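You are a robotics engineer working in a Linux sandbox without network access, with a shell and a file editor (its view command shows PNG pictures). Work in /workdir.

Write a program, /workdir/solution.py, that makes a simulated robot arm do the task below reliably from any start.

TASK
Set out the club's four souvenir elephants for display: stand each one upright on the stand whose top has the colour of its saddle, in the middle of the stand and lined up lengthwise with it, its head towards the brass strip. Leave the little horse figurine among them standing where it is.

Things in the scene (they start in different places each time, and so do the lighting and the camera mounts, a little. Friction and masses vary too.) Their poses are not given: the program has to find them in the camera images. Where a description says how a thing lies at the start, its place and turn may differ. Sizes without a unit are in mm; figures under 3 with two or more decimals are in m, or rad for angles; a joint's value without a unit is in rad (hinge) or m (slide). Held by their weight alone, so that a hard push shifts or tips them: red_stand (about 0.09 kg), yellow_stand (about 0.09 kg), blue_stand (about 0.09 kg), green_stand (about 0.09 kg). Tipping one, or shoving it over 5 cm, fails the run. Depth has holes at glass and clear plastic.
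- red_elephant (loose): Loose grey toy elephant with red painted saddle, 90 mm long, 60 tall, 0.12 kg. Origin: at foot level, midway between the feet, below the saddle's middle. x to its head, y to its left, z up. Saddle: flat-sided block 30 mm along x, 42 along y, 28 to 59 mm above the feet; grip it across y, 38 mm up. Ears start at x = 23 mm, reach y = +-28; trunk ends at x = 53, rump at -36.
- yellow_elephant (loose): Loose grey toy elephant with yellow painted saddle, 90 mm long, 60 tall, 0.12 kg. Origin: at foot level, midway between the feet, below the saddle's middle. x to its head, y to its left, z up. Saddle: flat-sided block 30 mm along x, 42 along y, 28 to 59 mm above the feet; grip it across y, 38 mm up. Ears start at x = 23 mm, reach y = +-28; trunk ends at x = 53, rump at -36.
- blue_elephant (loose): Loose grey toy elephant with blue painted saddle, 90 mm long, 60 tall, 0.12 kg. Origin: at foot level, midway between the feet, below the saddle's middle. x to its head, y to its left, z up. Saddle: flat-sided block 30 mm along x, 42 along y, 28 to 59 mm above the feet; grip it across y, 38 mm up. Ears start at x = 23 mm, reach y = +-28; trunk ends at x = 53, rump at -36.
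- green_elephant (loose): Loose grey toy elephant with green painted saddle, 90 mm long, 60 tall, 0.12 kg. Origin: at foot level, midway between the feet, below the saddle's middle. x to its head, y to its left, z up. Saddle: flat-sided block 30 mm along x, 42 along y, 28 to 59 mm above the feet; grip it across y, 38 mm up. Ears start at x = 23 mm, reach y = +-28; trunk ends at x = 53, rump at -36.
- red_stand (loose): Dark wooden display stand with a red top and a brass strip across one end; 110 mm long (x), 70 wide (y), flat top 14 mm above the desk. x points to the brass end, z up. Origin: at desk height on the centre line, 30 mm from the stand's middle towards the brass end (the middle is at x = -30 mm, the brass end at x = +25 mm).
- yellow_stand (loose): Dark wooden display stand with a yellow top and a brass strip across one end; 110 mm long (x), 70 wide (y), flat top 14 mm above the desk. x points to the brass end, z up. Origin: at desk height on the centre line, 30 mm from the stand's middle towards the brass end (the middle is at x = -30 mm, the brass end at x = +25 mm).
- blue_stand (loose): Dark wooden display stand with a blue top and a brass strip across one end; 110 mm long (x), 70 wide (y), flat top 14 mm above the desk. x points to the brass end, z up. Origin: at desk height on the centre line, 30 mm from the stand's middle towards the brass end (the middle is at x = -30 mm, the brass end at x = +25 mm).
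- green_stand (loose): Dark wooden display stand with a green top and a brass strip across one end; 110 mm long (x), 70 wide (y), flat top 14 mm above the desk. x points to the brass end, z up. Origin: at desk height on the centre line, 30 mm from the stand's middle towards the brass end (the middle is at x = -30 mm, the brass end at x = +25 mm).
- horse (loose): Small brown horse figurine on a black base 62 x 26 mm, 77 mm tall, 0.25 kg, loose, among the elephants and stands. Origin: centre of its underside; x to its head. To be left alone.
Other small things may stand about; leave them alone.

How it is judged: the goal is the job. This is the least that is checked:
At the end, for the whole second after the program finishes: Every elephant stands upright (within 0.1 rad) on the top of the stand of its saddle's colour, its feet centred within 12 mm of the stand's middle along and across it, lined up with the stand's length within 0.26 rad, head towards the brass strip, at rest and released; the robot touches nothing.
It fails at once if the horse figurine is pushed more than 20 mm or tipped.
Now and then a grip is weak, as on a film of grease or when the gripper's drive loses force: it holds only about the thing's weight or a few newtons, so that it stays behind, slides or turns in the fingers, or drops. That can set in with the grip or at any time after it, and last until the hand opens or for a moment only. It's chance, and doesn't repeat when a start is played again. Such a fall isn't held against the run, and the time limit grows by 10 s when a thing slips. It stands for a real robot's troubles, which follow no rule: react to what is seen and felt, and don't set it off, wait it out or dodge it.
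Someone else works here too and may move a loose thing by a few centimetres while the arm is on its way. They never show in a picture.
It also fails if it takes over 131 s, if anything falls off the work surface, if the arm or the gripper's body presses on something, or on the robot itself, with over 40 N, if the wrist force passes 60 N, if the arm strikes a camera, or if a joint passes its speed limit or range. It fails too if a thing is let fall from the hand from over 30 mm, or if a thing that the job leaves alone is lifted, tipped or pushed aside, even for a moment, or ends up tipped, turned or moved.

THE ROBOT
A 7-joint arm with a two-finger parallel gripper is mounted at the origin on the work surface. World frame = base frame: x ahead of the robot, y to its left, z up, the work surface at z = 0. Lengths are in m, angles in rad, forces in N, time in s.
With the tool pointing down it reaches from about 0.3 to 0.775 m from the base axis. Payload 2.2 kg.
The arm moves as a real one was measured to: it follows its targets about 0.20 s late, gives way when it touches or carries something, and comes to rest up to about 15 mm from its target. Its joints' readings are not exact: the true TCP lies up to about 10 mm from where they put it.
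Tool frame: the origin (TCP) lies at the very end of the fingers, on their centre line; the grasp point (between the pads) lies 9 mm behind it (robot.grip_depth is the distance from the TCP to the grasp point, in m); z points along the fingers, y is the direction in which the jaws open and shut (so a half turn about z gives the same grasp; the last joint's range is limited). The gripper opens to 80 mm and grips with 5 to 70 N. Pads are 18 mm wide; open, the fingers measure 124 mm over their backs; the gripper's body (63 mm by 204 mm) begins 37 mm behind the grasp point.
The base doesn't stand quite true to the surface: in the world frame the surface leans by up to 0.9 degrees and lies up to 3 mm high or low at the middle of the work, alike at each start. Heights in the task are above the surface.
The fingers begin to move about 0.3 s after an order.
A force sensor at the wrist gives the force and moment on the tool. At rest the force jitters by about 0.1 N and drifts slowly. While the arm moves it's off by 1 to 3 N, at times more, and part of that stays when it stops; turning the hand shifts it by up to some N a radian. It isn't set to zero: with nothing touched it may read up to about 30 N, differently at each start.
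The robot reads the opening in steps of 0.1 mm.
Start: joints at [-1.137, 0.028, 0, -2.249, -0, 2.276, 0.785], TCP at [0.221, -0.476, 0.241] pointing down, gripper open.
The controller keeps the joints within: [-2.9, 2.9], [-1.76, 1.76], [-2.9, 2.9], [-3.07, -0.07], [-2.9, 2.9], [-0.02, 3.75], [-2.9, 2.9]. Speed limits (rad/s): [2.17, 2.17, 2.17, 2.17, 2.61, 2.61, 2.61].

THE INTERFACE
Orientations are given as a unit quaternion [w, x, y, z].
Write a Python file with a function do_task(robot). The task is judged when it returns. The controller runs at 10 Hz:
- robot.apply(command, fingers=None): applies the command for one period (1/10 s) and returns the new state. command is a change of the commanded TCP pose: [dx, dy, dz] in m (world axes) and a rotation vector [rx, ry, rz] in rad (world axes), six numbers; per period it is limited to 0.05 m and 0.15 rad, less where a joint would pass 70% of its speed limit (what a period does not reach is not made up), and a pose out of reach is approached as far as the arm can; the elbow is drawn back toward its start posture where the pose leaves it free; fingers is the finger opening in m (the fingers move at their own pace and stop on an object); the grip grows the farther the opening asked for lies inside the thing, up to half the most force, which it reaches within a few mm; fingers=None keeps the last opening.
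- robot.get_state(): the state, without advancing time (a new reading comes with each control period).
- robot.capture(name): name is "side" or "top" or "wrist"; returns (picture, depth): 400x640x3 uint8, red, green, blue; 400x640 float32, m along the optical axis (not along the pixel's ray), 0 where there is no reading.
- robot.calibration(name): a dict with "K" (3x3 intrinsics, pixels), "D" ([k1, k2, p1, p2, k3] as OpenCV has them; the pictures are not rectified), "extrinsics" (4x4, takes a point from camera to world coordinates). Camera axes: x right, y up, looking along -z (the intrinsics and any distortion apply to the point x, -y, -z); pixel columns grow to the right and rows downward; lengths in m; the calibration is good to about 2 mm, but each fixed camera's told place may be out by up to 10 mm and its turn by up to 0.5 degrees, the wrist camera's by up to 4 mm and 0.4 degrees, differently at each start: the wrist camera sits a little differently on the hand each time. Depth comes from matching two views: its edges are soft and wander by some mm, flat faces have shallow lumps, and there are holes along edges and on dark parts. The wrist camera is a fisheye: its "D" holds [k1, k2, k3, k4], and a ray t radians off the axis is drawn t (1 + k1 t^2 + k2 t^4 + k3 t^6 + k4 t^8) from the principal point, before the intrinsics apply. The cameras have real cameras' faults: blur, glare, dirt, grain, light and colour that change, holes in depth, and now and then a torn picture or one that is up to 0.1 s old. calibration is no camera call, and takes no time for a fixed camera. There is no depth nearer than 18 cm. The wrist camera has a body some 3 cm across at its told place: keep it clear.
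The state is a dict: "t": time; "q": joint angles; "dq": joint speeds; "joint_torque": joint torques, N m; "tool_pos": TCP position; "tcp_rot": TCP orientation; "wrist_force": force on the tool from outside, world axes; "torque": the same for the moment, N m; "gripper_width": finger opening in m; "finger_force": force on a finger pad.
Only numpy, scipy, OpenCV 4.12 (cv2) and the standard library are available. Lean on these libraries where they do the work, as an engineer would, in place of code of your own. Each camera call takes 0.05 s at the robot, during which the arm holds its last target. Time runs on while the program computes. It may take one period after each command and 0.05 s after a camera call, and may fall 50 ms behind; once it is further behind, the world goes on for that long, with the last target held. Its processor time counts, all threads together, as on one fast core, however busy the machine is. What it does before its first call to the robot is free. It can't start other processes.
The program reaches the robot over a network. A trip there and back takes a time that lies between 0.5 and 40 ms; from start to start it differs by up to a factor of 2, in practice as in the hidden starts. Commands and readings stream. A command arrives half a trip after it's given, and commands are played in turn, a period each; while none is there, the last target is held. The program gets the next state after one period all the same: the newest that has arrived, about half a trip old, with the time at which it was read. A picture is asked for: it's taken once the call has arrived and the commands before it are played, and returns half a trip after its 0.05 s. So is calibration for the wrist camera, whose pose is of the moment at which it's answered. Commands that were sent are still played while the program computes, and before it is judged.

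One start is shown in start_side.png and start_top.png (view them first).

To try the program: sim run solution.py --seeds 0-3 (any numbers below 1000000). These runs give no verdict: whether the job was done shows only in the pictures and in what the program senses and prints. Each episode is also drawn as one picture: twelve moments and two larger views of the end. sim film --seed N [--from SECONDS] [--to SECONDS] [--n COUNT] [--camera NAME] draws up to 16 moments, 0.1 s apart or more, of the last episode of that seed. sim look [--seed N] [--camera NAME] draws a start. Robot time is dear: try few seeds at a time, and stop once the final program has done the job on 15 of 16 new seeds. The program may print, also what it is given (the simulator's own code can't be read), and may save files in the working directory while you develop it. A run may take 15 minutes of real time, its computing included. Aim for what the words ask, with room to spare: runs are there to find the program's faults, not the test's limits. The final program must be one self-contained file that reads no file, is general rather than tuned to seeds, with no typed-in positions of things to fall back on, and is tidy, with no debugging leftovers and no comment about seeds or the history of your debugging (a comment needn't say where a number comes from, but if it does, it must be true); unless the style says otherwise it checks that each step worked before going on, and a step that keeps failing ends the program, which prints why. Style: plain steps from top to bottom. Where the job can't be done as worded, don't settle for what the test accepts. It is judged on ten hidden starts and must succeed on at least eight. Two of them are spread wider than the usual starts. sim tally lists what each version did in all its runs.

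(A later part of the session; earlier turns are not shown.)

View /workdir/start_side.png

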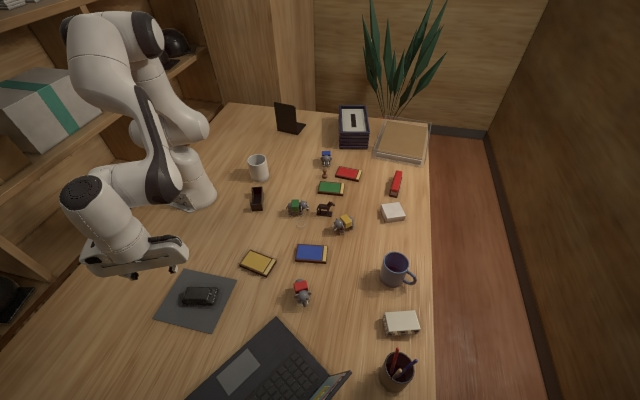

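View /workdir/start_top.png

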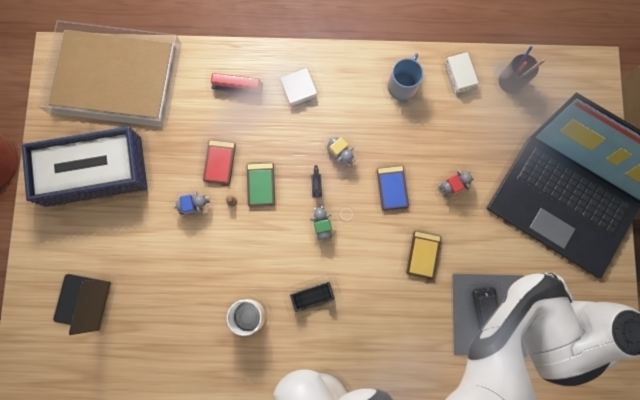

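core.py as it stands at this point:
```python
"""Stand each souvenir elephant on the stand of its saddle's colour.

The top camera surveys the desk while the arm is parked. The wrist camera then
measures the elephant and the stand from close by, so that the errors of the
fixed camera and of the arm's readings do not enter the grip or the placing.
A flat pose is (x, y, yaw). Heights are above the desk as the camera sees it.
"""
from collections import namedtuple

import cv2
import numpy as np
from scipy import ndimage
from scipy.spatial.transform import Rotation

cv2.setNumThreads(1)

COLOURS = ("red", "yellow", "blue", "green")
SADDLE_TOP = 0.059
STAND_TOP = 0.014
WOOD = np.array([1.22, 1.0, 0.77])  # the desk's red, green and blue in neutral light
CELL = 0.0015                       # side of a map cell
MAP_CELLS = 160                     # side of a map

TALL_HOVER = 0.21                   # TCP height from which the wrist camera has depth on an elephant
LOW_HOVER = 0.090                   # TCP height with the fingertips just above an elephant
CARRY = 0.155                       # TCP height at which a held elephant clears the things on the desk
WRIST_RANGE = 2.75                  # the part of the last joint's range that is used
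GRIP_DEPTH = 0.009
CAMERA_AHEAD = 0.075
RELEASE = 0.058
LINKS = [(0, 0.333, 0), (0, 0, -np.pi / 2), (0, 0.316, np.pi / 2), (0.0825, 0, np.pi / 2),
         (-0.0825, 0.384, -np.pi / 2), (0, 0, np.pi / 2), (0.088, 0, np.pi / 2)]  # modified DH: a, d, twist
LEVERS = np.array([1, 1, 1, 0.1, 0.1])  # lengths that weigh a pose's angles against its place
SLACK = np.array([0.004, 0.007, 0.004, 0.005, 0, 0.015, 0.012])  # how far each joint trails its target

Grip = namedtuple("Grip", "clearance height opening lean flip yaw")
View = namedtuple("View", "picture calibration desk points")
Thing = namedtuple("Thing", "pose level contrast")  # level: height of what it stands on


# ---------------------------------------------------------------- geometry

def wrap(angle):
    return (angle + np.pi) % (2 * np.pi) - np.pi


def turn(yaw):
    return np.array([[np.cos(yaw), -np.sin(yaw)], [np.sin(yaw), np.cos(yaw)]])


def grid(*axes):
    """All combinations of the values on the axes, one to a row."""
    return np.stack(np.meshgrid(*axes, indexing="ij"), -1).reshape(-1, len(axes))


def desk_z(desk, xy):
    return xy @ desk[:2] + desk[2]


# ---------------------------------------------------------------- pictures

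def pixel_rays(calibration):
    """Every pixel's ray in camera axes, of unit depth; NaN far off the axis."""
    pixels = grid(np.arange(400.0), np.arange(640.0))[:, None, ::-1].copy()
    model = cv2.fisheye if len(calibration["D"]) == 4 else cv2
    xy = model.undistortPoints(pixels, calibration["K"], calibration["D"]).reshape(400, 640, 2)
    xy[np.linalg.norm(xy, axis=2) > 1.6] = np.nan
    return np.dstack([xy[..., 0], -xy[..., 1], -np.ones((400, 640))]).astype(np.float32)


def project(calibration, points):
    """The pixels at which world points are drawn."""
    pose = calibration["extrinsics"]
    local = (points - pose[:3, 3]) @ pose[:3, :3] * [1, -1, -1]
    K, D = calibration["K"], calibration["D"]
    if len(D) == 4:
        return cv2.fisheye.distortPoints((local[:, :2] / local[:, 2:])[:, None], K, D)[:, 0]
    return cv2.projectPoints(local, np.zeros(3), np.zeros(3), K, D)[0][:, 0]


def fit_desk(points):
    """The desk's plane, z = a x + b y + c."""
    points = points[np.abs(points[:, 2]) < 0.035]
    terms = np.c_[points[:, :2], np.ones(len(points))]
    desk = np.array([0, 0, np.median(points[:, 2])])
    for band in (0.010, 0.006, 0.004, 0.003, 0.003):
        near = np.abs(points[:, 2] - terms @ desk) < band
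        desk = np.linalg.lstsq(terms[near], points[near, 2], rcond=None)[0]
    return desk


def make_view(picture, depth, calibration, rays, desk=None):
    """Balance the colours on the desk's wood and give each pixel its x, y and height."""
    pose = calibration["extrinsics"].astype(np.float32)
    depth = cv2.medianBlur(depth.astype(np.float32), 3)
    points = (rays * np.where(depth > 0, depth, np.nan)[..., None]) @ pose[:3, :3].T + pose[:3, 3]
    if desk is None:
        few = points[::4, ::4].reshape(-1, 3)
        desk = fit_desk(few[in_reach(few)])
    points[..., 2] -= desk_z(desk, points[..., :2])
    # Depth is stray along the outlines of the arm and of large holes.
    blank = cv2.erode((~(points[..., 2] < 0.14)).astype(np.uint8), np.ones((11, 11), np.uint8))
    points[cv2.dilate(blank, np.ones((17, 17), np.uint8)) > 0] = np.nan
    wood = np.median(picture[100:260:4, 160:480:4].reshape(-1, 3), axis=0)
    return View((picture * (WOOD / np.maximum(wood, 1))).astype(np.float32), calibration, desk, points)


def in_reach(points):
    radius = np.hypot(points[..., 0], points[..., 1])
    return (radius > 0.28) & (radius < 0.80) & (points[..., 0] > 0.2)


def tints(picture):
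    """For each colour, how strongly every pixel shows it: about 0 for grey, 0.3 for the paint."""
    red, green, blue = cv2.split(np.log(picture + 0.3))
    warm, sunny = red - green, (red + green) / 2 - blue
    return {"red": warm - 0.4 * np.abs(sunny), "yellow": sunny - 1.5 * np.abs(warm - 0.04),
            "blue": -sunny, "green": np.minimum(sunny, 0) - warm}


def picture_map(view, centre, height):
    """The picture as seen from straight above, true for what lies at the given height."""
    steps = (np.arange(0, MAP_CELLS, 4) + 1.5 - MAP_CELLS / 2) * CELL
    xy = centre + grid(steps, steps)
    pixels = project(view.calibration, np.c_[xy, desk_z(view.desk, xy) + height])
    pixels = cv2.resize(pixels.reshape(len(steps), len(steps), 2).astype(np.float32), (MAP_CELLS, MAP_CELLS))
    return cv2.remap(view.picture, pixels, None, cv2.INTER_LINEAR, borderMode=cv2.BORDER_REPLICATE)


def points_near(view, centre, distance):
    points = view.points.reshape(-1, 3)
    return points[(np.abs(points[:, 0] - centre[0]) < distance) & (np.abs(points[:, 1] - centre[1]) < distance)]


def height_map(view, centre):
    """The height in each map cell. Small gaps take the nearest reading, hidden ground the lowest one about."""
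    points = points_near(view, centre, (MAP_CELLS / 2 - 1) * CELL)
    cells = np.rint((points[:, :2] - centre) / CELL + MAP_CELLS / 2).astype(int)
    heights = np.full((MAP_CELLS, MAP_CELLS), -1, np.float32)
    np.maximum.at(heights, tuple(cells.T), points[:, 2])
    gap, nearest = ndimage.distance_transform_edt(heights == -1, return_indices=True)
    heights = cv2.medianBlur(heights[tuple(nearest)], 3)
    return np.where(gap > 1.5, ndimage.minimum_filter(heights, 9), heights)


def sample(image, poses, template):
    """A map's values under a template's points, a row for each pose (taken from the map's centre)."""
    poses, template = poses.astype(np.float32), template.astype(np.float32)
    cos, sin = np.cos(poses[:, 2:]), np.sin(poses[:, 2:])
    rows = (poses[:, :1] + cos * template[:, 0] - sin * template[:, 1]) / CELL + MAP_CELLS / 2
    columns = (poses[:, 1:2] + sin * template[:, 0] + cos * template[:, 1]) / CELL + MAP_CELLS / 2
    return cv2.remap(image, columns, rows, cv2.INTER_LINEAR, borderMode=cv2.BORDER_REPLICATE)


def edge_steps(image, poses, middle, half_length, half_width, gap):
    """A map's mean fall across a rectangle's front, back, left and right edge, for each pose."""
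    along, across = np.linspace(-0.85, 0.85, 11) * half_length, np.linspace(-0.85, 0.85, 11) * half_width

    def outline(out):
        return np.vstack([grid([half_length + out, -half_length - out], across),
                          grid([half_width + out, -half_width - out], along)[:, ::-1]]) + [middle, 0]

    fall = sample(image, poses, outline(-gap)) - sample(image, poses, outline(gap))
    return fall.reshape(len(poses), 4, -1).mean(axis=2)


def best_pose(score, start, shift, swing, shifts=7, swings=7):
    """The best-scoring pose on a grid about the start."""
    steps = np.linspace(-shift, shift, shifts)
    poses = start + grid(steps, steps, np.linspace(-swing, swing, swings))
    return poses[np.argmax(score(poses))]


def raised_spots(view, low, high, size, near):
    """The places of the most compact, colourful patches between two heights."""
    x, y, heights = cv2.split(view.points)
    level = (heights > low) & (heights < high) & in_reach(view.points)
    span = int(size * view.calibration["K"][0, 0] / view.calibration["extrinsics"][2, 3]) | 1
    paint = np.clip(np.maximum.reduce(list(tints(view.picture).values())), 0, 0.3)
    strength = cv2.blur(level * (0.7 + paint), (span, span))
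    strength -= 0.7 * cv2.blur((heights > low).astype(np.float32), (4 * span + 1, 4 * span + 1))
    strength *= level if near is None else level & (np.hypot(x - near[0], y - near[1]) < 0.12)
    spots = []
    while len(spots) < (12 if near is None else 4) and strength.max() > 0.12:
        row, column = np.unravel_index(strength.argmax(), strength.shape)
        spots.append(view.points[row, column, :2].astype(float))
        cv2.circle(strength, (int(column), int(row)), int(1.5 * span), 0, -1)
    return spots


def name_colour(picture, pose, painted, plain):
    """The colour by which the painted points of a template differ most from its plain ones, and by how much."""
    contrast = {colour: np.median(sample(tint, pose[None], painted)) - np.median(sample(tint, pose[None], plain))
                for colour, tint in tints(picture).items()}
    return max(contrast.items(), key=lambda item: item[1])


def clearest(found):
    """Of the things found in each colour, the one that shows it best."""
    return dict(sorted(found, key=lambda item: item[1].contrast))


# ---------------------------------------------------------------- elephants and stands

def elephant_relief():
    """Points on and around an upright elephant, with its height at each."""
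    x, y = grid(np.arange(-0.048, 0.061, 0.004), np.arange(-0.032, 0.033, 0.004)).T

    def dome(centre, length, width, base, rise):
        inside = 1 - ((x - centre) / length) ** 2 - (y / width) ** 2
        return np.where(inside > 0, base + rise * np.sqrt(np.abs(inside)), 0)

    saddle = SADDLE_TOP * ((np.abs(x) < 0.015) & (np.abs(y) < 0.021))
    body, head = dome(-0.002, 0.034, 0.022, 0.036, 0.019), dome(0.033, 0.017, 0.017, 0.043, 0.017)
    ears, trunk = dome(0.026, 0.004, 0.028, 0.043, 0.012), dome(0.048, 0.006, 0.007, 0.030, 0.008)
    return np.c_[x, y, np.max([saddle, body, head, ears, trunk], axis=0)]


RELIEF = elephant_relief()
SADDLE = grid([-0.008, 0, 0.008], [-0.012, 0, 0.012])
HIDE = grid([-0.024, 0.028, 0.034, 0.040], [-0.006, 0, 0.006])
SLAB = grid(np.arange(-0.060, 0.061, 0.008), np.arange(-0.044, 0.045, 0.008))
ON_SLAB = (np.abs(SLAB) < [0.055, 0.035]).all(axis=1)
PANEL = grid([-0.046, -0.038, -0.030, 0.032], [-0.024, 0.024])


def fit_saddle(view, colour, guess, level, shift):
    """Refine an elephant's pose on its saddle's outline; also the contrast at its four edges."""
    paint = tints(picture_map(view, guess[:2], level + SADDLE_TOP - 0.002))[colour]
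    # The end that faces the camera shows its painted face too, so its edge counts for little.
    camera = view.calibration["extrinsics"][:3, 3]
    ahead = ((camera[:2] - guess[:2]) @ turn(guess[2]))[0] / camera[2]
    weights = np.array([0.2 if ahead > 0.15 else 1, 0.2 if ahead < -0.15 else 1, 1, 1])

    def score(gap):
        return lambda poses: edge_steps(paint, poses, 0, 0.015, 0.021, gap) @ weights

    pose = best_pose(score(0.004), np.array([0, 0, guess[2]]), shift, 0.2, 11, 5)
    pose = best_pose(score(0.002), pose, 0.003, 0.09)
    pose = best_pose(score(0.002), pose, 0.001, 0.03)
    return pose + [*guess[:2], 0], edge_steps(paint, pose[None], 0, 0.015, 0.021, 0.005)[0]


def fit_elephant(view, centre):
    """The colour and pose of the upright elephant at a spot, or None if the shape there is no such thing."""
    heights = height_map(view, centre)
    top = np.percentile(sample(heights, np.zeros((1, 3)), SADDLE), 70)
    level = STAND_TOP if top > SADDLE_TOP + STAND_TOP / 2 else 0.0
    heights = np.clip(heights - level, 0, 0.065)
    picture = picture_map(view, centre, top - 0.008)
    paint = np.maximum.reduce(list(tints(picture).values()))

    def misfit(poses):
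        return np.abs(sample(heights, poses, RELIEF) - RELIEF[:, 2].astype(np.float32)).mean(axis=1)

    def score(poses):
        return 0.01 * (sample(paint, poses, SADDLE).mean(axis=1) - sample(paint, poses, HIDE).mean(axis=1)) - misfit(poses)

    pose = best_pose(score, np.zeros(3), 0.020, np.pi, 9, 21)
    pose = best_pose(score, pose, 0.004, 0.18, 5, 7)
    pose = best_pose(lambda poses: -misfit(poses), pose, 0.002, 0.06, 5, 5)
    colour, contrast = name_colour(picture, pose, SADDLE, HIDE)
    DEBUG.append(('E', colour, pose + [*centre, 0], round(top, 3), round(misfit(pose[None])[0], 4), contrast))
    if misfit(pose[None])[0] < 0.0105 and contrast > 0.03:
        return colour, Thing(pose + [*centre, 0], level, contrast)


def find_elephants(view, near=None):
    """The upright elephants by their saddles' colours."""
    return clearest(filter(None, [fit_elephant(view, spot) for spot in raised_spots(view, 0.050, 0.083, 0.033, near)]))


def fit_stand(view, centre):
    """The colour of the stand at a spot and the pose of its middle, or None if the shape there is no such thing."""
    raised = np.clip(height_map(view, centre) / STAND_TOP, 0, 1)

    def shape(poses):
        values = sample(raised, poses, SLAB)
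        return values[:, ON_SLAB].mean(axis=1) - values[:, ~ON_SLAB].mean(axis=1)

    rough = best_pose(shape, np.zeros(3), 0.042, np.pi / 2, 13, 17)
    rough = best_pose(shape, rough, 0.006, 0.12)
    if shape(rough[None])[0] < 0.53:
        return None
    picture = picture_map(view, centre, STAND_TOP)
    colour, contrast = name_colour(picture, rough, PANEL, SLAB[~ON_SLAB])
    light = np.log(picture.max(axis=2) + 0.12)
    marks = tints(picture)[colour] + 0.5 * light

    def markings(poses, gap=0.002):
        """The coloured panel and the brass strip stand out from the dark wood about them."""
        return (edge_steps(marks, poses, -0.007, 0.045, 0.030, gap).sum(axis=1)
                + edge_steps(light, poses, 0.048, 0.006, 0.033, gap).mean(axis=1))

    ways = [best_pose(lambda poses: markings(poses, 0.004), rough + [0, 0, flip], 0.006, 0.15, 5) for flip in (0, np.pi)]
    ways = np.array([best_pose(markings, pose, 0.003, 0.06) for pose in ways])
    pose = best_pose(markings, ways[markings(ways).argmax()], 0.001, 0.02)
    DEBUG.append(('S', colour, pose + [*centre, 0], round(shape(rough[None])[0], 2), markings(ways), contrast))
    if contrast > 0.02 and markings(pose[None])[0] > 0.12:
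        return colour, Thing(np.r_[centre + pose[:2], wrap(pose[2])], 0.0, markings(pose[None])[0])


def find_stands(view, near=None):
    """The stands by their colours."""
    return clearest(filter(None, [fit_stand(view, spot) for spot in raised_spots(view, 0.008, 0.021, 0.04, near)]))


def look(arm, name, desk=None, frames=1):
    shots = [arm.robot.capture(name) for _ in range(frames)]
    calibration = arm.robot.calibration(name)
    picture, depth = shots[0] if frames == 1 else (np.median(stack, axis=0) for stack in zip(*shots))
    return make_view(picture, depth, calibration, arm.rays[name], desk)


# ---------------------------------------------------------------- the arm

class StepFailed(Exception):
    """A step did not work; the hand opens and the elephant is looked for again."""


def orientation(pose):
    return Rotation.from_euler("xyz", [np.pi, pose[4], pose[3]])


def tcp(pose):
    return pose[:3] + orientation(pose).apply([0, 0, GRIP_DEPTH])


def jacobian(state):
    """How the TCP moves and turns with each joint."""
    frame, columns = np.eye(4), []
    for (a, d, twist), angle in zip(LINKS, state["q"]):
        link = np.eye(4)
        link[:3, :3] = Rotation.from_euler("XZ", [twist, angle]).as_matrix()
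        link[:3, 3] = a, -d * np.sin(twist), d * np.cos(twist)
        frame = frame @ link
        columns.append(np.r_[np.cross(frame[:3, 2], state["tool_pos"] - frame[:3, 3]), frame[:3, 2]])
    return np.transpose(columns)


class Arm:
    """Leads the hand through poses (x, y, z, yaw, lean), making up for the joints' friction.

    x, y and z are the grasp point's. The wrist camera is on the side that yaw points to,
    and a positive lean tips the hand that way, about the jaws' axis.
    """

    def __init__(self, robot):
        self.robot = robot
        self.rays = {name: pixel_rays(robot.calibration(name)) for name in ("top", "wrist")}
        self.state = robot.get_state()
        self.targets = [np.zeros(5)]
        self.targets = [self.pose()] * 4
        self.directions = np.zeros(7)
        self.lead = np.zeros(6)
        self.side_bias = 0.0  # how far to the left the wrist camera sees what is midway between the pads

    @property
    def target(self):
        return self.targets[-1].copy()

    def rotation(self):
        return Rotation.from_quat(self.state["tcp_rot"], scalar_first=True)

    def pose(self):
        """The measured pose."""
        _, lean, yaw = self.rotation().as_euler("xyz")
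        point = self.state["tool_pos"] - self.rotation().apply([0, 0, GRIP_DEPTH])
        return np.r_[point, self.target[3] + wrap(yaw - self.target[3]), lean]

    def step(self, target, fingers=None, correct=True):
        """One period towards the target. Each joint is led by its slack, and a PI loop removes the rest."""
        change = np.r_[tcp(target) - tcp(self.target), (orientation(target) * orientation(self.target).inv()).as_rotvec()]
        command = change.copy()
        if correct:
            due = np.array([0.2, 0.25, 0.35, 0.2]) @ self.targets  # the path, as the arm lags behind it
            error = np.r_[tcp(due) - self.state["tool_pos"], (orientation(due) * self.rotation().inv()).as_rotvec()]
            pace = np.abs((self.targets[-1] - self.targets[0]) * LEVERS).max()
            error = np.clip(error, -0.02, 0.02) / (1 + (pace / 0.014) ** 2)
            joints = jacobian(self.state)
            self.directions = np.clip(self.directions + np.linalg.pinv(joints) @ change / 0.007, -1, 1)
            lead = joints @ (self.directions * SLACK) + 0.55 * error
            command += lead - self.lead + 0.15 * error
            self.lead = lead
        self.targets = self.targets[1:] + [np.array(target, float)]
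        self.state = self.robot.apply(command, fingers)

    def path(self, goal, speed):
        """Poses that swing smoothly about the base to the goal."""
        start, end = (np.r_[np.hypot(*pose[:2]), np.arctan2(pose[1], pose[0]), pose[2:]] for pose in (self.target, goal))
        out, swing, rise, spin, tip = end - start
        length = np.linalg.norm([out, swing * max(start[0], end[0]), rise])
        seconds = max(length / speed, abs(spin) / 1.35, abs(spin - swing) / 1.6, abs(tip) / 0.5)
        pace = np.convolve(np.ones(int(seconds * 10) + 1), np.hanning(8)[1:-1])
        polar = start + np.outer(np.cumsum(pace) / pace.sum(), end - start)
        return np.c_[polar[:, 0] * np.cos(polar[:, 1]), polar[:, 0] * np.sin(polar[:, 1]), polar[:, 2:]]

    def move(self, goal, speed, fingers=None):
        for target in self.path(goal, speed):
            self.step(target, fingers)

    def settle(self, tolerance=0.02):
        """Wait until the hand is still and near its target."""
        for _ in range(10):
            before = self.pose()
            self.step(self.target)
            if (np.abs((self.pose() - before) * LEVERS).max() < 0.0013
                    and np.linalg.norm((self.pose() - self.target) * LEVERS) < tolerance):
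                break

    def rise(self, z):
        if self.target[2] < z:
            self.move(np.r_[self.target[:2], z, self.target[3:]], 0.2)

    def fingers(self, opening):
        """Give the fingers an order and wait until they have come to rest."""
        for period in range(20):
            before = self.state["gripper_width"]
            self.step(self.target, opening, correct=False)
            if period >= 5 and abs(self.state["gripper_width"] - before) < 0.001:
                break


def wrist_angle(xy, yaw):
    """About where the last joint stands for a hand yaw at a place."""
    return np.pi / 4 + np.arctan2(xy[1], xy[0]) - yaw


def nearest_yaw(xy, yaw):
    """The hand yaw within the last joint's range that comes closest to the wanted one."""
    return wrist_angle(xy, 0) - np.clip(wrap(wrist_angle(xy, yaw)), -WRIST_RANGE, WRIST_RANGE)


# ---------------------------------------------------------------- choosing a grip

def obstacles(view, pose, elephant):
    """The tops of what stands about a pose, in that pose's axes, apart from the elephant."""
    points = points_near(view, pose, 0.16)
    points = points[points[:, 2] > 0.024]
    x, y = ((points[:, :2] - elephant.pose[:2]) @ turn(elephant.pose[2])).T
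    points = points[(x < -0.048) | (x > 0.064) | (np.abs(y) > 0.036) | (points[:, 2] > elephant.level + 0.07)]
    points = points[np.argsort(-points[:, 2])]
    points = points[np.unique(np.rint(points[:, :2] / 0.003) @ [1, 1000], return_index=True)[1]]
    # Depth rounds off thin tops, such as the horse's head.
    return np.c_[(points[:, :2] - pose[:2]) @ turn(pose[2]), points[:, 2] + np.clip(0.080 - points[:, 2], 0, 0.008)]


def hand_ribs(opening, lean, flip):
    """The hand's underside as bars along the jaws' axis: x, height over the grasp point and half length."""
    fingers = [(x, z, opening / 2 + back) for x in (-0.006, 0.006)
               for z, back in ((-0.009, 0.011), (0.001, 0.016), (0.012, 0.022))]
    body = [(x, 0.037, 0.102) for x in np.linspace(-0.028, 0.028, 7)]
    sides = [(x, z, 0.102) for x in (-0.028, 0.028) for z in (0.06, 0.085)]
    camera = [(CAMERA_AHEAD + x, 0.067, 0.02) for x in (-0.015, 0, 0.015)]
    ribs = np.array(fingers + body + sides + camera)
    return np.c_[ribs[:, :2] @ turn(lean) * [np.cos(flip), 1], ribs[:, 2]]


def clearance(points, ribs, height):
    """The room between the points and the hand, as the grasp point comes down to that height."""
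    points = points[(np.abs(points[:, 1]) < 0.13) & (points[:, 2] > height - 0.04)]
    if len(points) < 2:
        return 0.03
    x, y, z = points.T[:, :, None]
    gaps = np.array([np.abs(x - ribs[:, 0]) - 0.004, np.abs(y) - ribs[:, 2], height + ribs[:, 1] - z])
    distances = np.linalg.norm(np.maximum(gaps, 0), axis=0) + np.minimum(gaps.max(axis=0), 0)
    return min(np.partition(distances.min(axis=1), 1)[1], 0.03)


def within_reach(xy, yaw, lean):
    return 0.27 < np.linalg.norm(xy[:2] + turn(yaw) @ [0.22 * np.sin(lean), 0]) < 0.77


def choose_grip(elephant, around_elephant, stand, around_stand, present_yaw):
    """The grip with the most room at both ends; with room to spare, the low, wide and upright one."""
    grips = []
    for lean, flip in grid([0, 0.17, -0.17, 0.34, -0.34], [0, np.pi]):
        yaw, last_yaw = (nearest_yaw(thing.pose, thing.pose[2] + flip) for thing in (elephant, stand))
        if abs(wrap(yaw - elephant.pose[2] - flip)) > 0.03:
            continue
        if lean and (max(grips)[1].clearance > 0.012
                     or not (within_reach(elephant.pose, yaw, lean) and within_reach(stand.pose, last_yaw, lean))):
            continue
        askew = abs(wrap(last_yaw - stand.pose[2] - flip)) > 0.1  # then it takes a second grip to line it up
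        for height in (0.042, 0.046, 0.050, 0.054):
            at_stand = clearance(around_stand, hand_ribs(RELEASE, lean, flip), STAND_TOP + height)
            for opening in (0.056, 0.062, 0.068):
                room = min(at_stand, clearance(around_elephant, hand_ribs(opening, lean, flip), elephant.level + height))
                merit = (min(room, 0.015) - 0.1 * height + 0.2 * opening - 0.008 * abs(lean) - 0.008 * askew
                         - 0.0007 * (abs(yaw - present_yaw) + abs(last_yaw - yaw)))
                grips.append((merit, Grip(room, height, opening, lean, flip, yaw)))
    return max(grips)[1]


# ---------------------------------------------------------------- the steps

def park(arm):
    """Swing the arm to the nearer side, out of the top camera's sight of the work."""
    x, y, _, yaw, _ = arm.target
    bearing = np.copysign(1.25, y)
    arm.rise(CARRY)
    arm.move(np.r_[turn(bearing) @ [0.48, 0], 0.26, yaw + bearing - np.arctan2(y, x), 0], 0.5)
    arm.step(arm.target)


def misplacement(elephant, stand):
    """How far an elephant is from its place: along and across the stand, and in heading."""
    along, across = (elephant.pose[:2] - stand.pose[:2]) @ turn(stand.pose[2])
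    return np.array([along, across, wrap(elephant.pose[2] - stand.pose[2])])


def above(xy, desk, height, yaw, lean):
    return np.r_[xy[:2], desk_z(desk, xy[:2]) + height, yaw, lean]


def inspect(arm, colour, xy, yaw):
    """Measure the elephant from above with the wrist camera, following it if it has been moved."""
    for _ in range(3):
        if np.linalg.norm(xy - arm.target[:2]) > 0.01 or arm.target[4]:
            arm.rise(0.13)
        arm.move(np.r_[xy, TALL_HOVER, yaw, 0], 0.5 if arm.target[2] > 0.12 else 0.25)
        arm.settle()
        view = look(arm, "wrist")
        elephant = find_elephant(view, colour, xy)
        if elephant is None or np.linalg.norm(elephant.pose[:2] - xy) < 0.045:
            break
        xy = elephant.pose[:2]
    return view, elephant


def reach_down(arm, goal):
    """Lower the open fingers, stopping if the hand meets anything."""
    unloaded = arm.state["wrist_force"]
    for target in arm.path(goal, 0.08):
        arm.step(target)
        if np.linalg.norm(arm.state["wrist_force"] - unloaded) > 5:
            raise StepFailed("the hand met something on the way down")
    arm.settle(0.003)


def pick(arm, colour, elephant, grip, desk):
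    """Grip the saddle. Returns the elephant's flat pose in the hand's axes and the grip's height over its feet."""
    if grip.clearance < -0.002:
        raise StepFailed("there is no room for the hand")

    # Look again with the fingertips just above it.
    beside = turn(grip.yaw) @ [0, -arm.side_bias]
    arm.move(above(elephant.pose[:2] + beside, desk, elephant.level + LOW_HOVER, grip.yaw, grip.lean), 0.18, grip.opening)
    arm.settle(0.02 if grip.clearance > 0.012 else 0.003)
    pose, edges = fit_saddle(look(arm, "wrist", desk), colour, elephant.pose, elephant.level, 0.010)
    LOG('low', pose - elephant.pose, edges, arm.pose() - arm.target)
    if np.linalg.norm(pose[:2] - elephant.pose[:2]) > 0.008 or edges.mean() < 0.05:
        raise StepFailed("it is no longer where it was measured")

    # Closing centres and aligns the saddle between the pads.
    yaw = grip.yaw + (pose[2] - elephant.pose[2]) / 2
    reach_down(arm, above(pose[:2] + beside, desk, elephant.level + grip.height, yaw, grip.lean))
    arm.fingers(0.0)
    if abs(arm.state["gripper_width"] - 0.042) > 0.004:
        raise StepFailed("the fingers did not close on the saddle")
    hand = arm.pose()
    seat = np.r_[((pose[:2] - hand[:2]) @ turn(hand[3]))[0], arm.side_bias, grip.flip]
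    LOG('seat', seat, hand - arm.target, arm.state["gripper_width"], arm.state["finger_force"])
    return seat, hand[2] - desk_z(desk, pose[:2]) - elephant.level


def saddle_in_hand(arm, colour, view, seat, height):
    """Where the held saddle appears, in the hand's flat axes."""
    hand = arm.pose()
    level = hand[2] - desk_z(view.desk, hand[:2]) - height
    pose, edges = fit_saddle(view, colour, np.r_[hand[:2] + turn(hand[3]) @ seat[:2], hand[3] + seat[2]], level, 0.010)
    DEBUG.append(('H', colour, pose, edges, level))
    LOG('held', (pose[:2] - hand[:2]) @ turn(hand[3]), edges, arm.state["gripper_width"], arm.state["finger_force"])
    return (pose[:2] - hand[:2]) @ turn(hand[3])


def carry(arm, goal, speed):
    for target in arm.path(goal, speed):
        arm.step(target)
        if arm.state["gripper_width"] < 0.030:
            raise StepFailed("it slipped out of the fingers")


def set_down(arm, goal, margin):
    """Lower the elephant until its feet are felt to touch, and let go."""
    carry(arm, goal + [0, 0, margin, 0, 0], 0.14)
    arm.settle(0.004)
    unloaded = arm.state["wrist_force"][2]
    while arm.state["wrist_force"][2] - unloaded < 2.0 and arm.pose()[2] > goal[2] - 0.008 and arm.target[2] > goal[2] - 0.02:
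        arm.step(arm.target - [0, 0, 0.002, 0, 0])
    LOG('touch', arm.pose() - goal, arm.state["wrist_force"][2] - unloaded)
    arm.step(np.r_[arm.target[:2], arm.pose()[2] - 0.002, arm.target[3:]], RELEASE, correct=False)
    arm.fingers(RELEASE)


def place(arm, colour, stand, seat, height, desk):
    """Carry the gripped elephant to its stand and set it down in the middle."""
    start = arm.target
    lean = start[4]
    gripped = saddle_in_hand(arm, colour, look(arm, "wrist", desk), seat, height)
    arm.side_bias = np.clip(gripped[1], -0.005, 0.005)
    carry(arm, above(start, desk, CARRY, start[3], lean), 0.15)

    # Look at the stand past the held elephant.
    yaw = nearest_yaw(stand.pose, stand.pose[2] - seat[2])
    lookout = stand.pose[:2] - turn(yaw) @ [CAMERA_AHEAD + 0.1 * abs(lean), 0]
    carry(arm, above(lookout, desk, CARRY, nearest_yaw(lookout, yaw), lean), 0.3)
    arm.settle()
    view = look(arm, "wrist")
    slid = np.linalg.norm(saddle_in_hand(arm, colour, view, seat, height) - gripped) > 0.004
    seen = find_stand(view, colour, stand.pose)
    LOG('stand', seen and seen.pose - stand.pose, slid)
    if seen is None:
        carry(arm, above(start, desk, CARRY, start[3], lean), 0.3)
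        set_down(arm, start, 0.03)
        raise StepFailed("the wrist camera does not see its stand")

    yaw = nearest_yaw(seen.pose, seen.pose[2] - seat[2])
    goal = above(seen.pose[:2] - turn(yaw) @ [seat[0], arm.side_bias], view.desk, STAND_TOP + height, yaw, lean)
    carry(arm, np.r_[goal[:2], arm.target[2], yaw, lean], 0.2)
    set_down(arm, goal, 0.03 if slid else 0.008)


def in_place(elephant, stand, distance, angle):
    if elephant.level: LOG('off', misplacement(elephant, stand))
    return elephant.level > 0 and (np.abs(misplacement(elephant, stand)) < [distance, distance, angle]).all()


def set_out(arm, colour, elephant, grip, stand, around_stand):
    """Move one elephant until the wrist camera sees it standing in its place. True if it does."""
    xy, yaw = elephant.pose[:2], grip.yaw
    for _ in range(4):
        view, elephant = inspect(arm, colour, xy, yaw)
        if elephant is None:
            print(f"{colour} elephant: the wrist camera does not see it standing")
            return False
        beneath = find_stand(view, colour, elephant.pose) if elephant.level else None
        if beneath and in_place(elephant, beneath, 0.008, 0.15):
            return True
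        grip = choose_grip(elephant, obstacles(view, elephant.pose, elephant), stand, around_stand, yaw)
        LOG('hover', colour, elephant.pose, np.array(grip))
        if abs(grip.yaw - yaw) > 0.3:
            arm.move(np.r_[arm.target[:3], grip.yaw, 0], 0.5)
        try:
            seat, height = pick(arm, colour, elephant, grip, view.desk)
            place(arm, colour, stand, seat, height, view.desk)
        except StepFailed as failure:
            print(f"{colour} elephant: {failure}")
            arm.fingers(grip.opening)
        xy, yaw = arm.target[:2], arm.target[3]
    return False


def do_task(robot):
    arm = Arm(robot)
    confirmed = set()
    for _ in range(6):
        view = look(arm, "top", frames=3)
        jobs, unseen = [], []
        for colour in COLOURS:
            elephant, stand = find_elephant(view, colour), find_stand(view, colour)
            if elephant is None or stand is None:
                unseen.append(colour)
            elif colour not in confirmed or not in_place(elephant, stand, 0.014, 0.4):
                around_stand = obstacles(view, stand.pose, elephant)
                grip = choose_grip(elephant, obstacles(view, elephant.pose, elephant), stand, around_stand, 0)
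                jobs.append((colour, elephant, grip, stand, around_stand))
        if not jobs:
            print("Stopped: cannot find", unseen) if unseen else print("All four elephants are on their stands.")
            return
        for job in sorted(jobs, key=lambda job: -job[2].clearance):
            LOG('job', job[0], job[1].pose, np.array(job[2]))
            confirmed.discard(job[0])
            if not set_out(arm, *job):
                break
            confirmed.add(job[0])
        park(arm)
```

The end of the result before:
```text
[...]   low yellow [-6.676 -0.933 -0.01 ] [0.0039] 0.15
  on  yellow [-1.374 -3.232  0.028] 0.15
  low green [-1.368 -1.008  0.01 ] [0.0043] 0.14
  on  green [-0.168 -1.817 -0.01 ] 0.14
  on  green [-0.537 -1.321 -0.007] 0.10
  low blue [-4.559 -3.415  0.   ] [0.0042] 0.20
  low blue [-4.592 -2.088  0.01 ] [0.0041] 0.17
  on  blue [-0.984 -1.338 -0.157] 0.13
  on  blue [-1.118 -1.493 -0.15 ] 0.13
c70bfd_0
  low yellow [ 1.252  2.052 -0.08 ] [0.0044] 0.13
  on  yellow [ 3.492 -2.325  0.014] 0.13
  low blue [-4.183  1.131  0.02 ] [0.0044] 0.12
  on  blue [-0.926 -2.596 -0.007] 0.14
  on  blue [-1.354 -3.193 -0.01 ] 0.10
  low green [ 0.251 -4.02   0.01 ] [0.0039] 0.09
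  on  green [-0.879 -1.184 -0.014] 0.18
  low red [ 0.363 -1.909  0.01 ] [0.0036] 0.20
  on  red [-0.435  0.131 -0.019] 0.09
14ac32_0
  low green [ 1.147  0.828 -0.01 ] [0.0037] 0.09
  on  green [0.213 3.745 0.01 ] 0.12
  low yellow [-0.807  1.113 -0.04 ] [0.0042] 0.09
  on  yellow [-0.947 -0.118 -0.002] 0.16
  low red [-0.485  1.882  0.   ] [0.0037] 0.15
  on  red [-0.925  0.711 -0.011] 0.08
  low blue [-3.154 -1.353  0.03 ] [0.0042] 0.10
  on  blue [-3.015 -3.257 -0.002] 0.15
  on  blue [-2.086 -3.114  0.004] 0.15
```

```bash
cd /workdir; python3 - <<'E'
s=open('core.py').read()
a=s.index("def inspect("); b=s.index("def reach_down(")
s=s[:a]+'''def inspect(arm, colour, xy, yaw):
    """Measure the elephant with the wrist camera nearly straight above it, following it if it has been moved."""
    for _ in range(3):
        arm.rise(0.125)
        arm.move(np.r_[xy - turn(yaw) @ [0.05, 0], TALL_HOVER, yaw, 0], 0.5)
        arm.settle()
        view = look(arm, "wrist")
        elephant = find_elephants(view, xy).get(colour)
        if elephant is None:
            return view, None
        if np.linalg.norm(elephant.pose[:2] - xy) < 0.045:
            break
        xy = elephant.pose[:2]
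    return view, elephant._replace(pose=fit_saddle(view, colour, elephant.pose, elephant.level, 0.006)[0])


'''+s[b:]
a=s.index("def saddle_in_hand("); b=s.index("def set_down(")
s=s[:a]+'''def has_slid(arm, colour, gripped, saddle, level):
    """Whether the saddle now shows elsewhere in the wrist picture than when it was gripped."""
    now = gripped._replace(picture=balance(arm.robot.capture("wrist")[0]))
    pose, edges = fit_saddle(now, colour, saddle, level, 0.010)
    LOG('held', (pose[:2] - saddle[:2]) @ turn(saddle[2]), edges, arm.state["gripper_width"], arm.state["finger_force"])
    return np.linalg.norm(pose[:2] - saddle[:2]) > 0.005 or edges.mean() < 0.05


def carry(arm, goal, speed):
    for target in arm.path(goal, speed):
        arm.step(target)
        if arm.state["gripper_width"] < 0.012:
            raise StepFailed("it slipped out of the fingers")


'''+s[b:]
s=s.replace('''    wood = np.median(picture[100:260:4, 160:480:4].reshape(-1, 3), axis=0)
    return View((picture * (WOOD / np.maximum(wood, 1))).astype(np.float32), calibration, desk, points)''','''    return View(balance(picture), calibration, desk, points)''')
s=s.replace('''def make_view(''','''def balance(picture):
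    """Scale the colours so that the desk, which fills most of the picture, looks as in neutral light."""
    wood = np.median(picture[100:260:4, 160:480:4].reshape(-1, 3), axis=0)
    return picture.astype(np.float32) * (WOOD / np.maximum(wood, 1)).astype(np.float32)


def make_view(''')
a=s.index("def place(")
s=s[:a]+'''def place(arm, colour, elephant, stand, seat, height, desk):
    """Carry the gripped elephant to its stand and set it down in the middle."""
    start, hand = arm.target, arm.pose()
    lean = start[4]
    gripped = look(arm, "wrist", desk)
    saddle, _ = fit_saddle(gripped, colour, np.r_[hand[:2] + turn(hand[3]) @ seat[:2], hand[3] + seat[2]], elephant.level, 0.010)
    arm.side_bias = np.clip(((saddle[:2] - hand[:2]) @ turn(hand[3]))[1], -0.005, 0.005)

    # Lift it, and put it back if the grip is not sound.
    carry(arm, above(start, desk, CARRY, start[3], lean), 0.15)
    if has_slid(arm, colour, gripped, saddle, elephant.level) or arm.state["finger_force"] < 20:
        set_down(arm, start, 0.03)
        raise StepFailed("the grip was weak, so it was put back")

    # Look at the stand past the held elephant, from far enough for depth.
    yaw = nearest_yaw(stand.pose, stand.pose[2] - seat[2])
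    lookout = stand.pose[:2] - turn(yaw) @ [CAMERA_AHEAD - 0.005 + 0.12 * max(-lean, 0), 0]
    carry(arm, above(lookout, desk, CARRY + 0.008 + 0.17 * max(lean, 0), nearest_yaw(lookout, yaw), lean), 0.3)
    arm.settle()
    view = look(arm, "wrist")
    seen = find_stands(view, stand.pose).get(colour)
    LOG('stand', seen and seen.pose - stand.pose)
    if seen is None:
        carry(arm, above(start, desk, CARRY, start[3], lean), 0.3)
        set_down(arm, start, 0.03)
        raise StepFailed("the wrist camera does not see its stand")

    yaw = nearest_yaw(seen.pose, seen.pose[2] - seat[2])
    goal = above(seen.pose[:2] - turn(yaw) @ [seat[0], arm.side_bias], view.desk, STAND_TOP + height, yaw, lean)
    carry(arm, above(goal, view.desk, CARRY, yaw, lean), 0.2)
    set_down(arm, goal, 0.03 if has_slid(arm, colour, gripped, saddle, elephant.level) else 0.008)


def in_place(elephant, stand, distance, angle):
    if elephant is None or stand is None or elephant.level == 0:
        return False
    LOG('off', misplacement(elephant, stand))
    return (np.abs(misplacement(elephant, stand)) < [distance, distance, angle]).all()


def set_out(arm, colour, elephant, grip, stand, around_stand):
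    """Move one elephant until the wrist camera sees it standing in its place. True if it does."""
    xy, yaw = elephant.pose[:2], grip.yaw
    for _ in range(4):
        view, elephant = inspect(arm, colour, xy, yaw)
        if elephant is None:
            print(f"{colour} elephant: the wrist camera does not see it standing")
            return False
        if elephant.level and in_place(elephant, find_stands(view, xy).get(colour), 0.008, 0.15):
            return True
        grip = choose_grip(elephant, obstacles(view, elephant.pose, elephant), stand, around_stand, yaw)
        LOG('hover', colour, elephant.pose, np.array(grip))
        if abs(grip.yaw - yaw) > 0.3:
            arm.move(np.r_[elephant.pose[:2], TALL_HOVER, grip.yaw, 0], 0.5)
        try:
            seat, height = pick(arm, colour, elephant, grip, view.desk)
            place(arm, colour, elephant, stand, seat, height, view.desk)
        except StepFailed as failure:
            print(f"{colour} elephant: {failure}")
            arm.fingers(grip.opening)
        xy, yaw = arm.target[:2], arm.target[3]
    return False


def do_task(robot):
    arm = Arm(robot)
    elephants, stands, confirmed = {}, {}, set()
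    for _ in range(6):
        # Survey the desk. What the top camera does not show in its place gets a visit.
        view = look(arm, "top", frames=3)
        seen_elephants, seen_stands = find_elephants(view), find_stands(view)
        elephants.update(seen_elephants)
        stands.update(seen_stands)
        last_check = len(confirmed) == len(COLOURS)
        confirmed = {c for c in confirmed if in_place(seen_elephants.get(c), seen_stands.get(c), 0.013, 0.3)}
        jobs = []
        for colour in sorted((elephants.keys() & stands.keys()) - confirmed):
            elephant, stand = elephants[colour], stands[colour]
            around_stand = obstacles(view, stand.pose, elephant)
            grip = choose_grip(elephant, obstacles(view, elephant.pose, elephant), stand, around_stand, 0)
            jobs.append((colour, elephant, grip, stand, around_stand))

        # Those with the most room go first, which makes room for the others.
        for colour, elephant, grip, stand, around_stand in sorted(jobs, key=lambda job: -job[2].clearance):
            LOG('job', colour, elephant.pose, np.array(grip))
            if not set_out(arm, colour, elephant, grip, stand, around_stand):
                break
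            confirmed.add(colour)
            elephants[colour] = stand._replace(level=STAND_TOP)
        if last_check and len(confirmed) == len(COLOURS):
            print("All four elephants are on their stands.")
            return
        park(arm)
    print("Stopped: could not set out", ", ".join(sorted(set(COLOURS) - confirmed)))
'''
open('core.py','w').write(s)
E
cat core.py wrap.py > dev.py; sim run dev.py --seeds 2-7 > out.txt; cut -c1-200 out.txt | grep -v -e ' low ' -e ' seat ' -e ' job ' -e drawn -e ' touch' -e ' stand \['
```

```text
seed 2: ran (77.41 s, 1.86 s of it while the program computed)
  peaks (forces smoothed over 0.04 s; joint_speed as a share of its limit): {'wrist_N': 6.54, 'joint_speed': 0.61}; upsets: ['red_elephant was moved 19 mm at 24.1 s']
  printed:
    3.9 hover yellow [ 0.6156 -0.0199  1.2666] [0.03   0.042  0.068  0.     0.     1.2666]
    9.6 held [0. 0.] [0.3044 0.1939 0.3587 0.4041] 0.041902 34.828948974609375
    13.5 held [0.0102 0.0001] [0.1357 0.1444 0.3997 0.4675] 0.041902 34.82954263687134
    20.1 off [-0.0009  0.0033 -0.0055]
    22.8 hover green [ 0.4443  0.1856 -1.2966] [ 0.0249  0.042   0.068   0.      0.     -1.2966]
    28.7 held [0.0004 0.0002] [0.1739 0.352  0.2358 0.3303] 0.041902 34.86785531044006
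    32.4 held [ 0.0003 -0.0001] [0.2599 0.3104 0.328  0.339 ] 0.041902 34.86702561378479
    38.0 off [-0.0025  0.0015 -0.0055]
    40.2 hover red [ 0.6329  0.2068 -2.7074] [0.0148 0.054  0.068  0.     3.1416 0.4342]
    45.9 held [-0.0003  0.0001] [0.34   0.3395 0.3953 0.3807] 0.041756 34.99820172786713
    50.4 held [-0.0002  0.0004] [0.3209 0.2742 0.3585 0.369 ] 0.041756 34.99821424484253
    55.3 off [ 0.0008 -0.0029 -0.0037]
    58.9 hover blue [0.4644 0.0846 0.2642] [0.0259 0.042  0.068  0.     0.     0.2642]
    64.8 held [-0.0001 -0.0003] [0.3088 0.312  0.3815 0.3964] 0.041756 34.99997913837433
    68.1 held [0.0003 0.002 ] [0.2028 0.3298 0.2241 0.3023] 0.041756 34.999796748161316
    73.4 off [-0.002   0.001  -0.0097]
    75.5 off [ 0.006  -0.0057 -0.0645]
    75.5 off [-0.0003 -0.0047 -0.073 ]
    75.5 off [ 0.0043 -0.0042 -0.0533]
    75.5 off [ 0.0007 -0.009  -0.0763]
    All four elephants are on their stands.
    rec bdf322_0
seed 3: ran (88.81 s, 1.51 s of it while the program computed)
  peaks (forces smoothed over 0.04 s; joint_speed as a share of its limit): {'wrist_N': 6.12, 'joint_speed': 0.53}; upsets: ['red_elephant was moved 25 mm at 3.4 s']
  printed:
    4.2 hover blue [0.5732 0.2071 2.2291] [0.03   0.042  0.068  0.     0.     2.2291]
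    9.9 held [-0.0005 -0.0001] [0.3495 0.5363 0.4337 0.3097] 0.041902 34.78714942932129
    13.8 held [-0.0005  0.0004] [0.2662 0.5336 0.5211 0.5568] 0.041902 34.78642523288727
    19.4 off [ 0.0008 -0.0018  0.0003]
    22.6 hover red [0.4837 0.3382 2.7274] [0.0242 0.042  0.068  0.     0.     2.7274]
    28.3 held [0.0003 0.0001] [0.246  0.3096 0.3524 0.3513] 0.041902 34.85454261302948
    33.4 held [0.0015 0.0007] [0.4054 0.4068 0.4783 0.5248] 0.041902 34.85468924045563
    39.1 off [ 0.0013 -0.0025  0.0033]
    41.3 hover green [ 0.6663 -0.2028  0.4042] [0.03   0.042  0.068  0.     0.     0.4042]
    46.9 held [ 0.0009 -0.0012] [0.3358 0.3201 0.473  0.5359] 0.041902 11.537009328603745
    green elephant: the grip was weak, so it was put back
    54.1 hover green [ 0.6668 -0.2062  0.3942] [0.03   0.042  0.068  0.     0.     0.3942]
    59.7 held [-0.001  -0.0025] [0.2191 0.4007 0.4907 0.4025] 0.041902 34.845762848854065
    63.0 held [ 0.0001 -0.0007] [0.3487 0.303  0.3941 0.3738] 0.041902 34.845340847969055
    68.4 off [-0.0017  0.001  -0.0078]
    71.1 hover yellow [ 0.6831  0.1742 -1.0325] [ 0.0247  0.042   0.068   0.      0.     -1.0325]
    76.4 held [-0.0003  0.0002] [0.1874 0.3818 0.3292 0.3543] 0.041902 34.79045212268829
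    79.9 held [0.0009 0.0003] [0.3458 0.1772 0.3422 0.3774] 0.041902 34.79030191898346
    85.4 off [0.0005 0.0023 0.0067]
    87.0 off [ 0.0013 -0.0032 -0.0445]
    87.0 off [ 0.005  -0.0037  0.0545]
    87.0 off [ 0.0046 -0.0049 -0.0911]
    87.0 off [0.0036 0.0029 0.03  ]
    All four elephants are on their stands.
    rec fbaf90_0
seed 4: ran (73.89 s, 1.63 s of it while the program computed)
  peaks (forces smoothed over 0.04 s; joint_speed as a share of its limit): {'wrist_N': 6.03, 'joint_speed': 0.67}
  printed:
    4.5 hover blue [0.4916 0.1869 2.7974] [0.03   0.042  0.068  0.     0.     2.7974]
    10.1 held [0. 0.] [0.4144 0.4717 0.452  0.5015] 0.041902 34.71656799316406
    14.4 held [0. 0.] [0.4051 0.3519 0.2454 0.3139] 0.041902 34.71529483795166
    20.0 off [-0.0001  0.0036 -0.0255]
    22.1 hover green [ 0.6562 -0.2894  0.5983] [0.03   0.042  0.068  0.     0.     0.5983]
    27.7 held [-0.0003  0.0002] [0.26   0.394  0.2169 0.3947] 0.041756 34.87878084182739
    31.4 held [-0.0006 -0.0008] [0.2845 0.305  0.3033 0.2197] 0.041756 34.87929046154022
    36.8 off [ 0.0017 -0.0027  0.0033]
    39.0 hover yellow [ 0.3285  0.35   -0.06  ] [ 0.03   0.042  0.068  0.     0.    -0.06 ]
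    44.8 held [-0.0003 -0.0004] [0.2364 0.2908 0.4044 0.1144] 0.041902 34.83335316181183
    48.0 held [ 0.0007 -0.0006] [0.1807 0.2419 0.3145 0.1376] 0.041902 34.83302593231201
    53.4 off [-0.0005  0.0033  0.0255]
    55.5 hover red [ 0.6393 -0.0293 -2.9274] [0.0125 0.054  0.068  0.     3.1416 0.2142]
    61.0 held [0. 0.] [0.1276 0.0429 0.3168 0.2286] 0.041756 34.95833158493042
    65.2 held [-0.0037  0.0002] [0.5963 0.2882 0.5739 0.5629] 0.041756 34.95812952518463
    70.2 off [ 0.0011 -0.0035  0.01  ]
    72.1 off [ 0.0072 -0.0062 -0.0567]
    72.1 off [ 0.0004 -0.0067 -0.1097]
    72.1 off [ 0.008  -0.001   0.0233]
    72.1 off [0.0043 0.0064 0.0122]
    All four elephants are on their stands.
    rec ba632d_0
seed 5: ran (75.18 s, 1.73 s of it while the program computed)
  peaks (forces smoothed over 0.04 s; joint_speed as a share of its limit): {'wrist_N': 5.91, 'joint_speed': 0.64}
  printed:
    2.9 hover yellow [ 0.3625 -0.2621 -3.1016] [0.03   0.042  0.068  0.     3.1416 0.04  ]
    8.8 held [ 0.0003 -0.001 ] [0.2553 0.0213 0.3443 0.2208] 0.041756 34.9074786901474
    13.0 held [ 0.002  -0.0013] [0.2594 0.152  0.7061 0.268 ] 0.041756 34.90780055522919
    18.1 off [ 0.0034  0.0028 -0.0345]
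    20.8 hover green [ 0.5595  0.3953 -1.5008] [0.03   0.042  0.068  0.     3.1416 1.6408]
    26.3 held [-0.0003  0.    ] [0.2617 0.3307 0.5049 0.3383] 0.041902 34.83054220676422
    29.3 held [-0.0003  0.0007] [0.2609 0.2549 0.3536 0.3704] 0.041902 34.83059227466583
    34.5 off [ 0.0043  0.0025 -0.0045]
    38.2 hover red [ 0.5357  0.154  -0.4542] [ 0.0158  0.05    0.068   0.      0.     -0.4542]
    43.8 held [0. 0.] [0.2568 0.4585 0.4059 0.5061] 0.041756 34.909982085227966
    47.5 held [-0.0002  0.0003] [0.2734 0.5144 0.5051 0.5233] 0.041756 34.91006076335907
    52.9 off [ 0.0002  0.0013 -0.0245]
    55.2 hover blue [0.6981 0.095  2.4933] [ 0.0139  0.054   0.068   0.17    3.1416 -0.6483]
    60.7 held [ 0.0005 -0.0001] [0.365  0.3948 0.5277 0.4037] 0.041756 34.935681223869324
    65.7 held [0.0005 0.0004] [0.4117 0.3009 0.4608 0.5039] 0.041756 34.9357545375824
    71.0 off [ 0.0015  0.0021 -0.0122]
    73.3 off [ 0.0043 -0.0029 -0.0011]
    73.3 off [ 0.0067  0.0047 -0.0515]
    73.3 off [ 0.0046 -0.0065  0.0052]
    73.3 off [ 0.0078 -0.0046 -0.0289]
    All four elephants are on their stands.
    rec cfd970_0
seed 6: ran (77.99 s, 1.43 s of it while the program computed)
  peaks (forces smoothed over 0.04 s; joint_speed as a share of its limit): {'wrist_N': 6.31, 'joint_speed': 0.59}
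  printed:
    4.2 hover blue [ 0.6249  0.3157 -1.6608] [0.0246 0.042  0.068  0.     3.1416 1.4808]
    9.7 held [0. 0.] [0.2734 0.2157 0.3465 0.2918] 0.041902 34.76082265377045
    13.4 held [0. 0.] [0.3155 0.2246 0.4538 0.3981] 0.041902 34.760212898254395
    18.4 off [0.0007 0.0034 0.0211]
    23.3 hover green [ 0.4755  0.3029 -1.4166] [ 0.03    0.042   0.068   0.      0.     -1.3974]
    29.3 held [-0.0003  0.0001] [0.2572 0.3756 0.3041 0.2916] 0.041902 34.73617136478424
    33.5 held [0.0002 0.001 ] [0.2519 0.3558 0.1856 0.3221] 0.041902 34.73510921001434
    39.6 off [0.0004 0.0004 0.0233]
    41.6 hover red [ 0.4858 -0.0338  0.8525] [0.0223 0.042  0.068  0.     0.     0.8525]
    47.4 held [0.     0.0005] [0.2453 0.267  0.3493 0.3513] 0.041902 34.86791968345642
    50.7 held [-0.0002 -0.0002] [0.2695 0.0728 0.3136 0.2054] 0.041902 34.86843287944794
    57.0 off [0.0011 0.0012 0.0267]
    59.4 hover yellow [ 0.5611 -0.1555 -1.4308] [ 0.0169  0.042   0.068   0.      0.     -1.4308]
    65.3 held [0.0004 0.0006] [0.2218 0.2053 0.5766 0.3384] 0.041902 34.84490990638733
    68.8 held [-0.0009  0.0008] [0.2635 0.1235 0.2517 0.2892] 0.041902 34.843313097953796
    74.4 off [-0.0024 -0.0003  0.    ]
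    76.1 off [0.0076 0.0033 0.0933]
    76.1 off [ 0.0015  0.0061 -0.0633]
    76.1 off [ 0.0071 -0.0062  0.0078]
    76.1 off [ 0.0047  0.0013 -0.0603]
    All four elephants are on their stands.
    rec 638252_0
seed 7: ran (80.1 s, 1.15 s of it while the program computed)
  peaks (forces smoothed over 0.04 s; joint_speed as a share of its limit): {'wrist_N': 5.54, 'joint_speed': 0.55}
  printed:
    4.1 hover blue [ 0.5592 -0.3711  2.2491] [0.03   0.042  0.068  0.     0.     2.2491]
    10.0 held [0. 0.] [0.2434 0.4159 0.2287 0.3527] 0.041756 34.97815489768982
    13.6 held [ 0.0012 -0.0001] [0.2146 0.5328 0.5412 0.4902] 0.041756 34.978793263435364
    19.4 off [ 0.0006  0.0027 -0.0155]
    22.3 hover red [ 0.7042  0.1423 -2.5133] [0.03   0.042  0.068  0.     3.1416 0.6283]
    27.9 held [-0.0003  0.0002] [0.3366 0.3422 0.4553 0.5167] 0.041756 34.91810202598572
    31.8 held [ 0.001  -0.0003] [0.2339 0.228  0.3327 0.2335] 0.041756 34.917781949043274
    36.7 off [-0.0012 -0.005   0.0178]
    41.0 hover yellow [0.5408 0.0211 2.4533] [ 0.03    0.042   0.068   0.      3.1416 -0.6883]
    46.8 held [-0.0003 -0.0002] [0.2561 0.5211 0.4763 0.4006] 0.041902 34.8693984746933
    51.6 held [0.0012 0.0001] [0.365  0.2566 0.2632 0.4281] 0.041902 34.869418144226074
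    56.6 off [0.0039 0.0027 0.0022]
    60.4 hover green [ 0.7036 -0.1859  2.4033] [ 0.0029  0.054   0.068   0.      3.1416 -0.7383]
    66.5 held [-0.      0.0009] [0.2946 0.4228 0.3755 0.3362] 0.041756 34.91725444793701
    71.6 held [-0.0005  0.0014] [0.1295 0.33   0.2161 0.2801] 0.041756 34.91728663444519
    76.5 off [ 0.0012  0.0036 -0.0067]
    78.2 off [0.0064 0.0047 0.0567]
    78.2 off [ 0.002  -0.0024  0.0045]
    78.2 off [ 0.0042 -0.0061 -0.0155]
    78.2 off [ 0.0107 -0.007   0.0955]
    All four elephants are on their stands.
    rec 729a07_0
6 run
```

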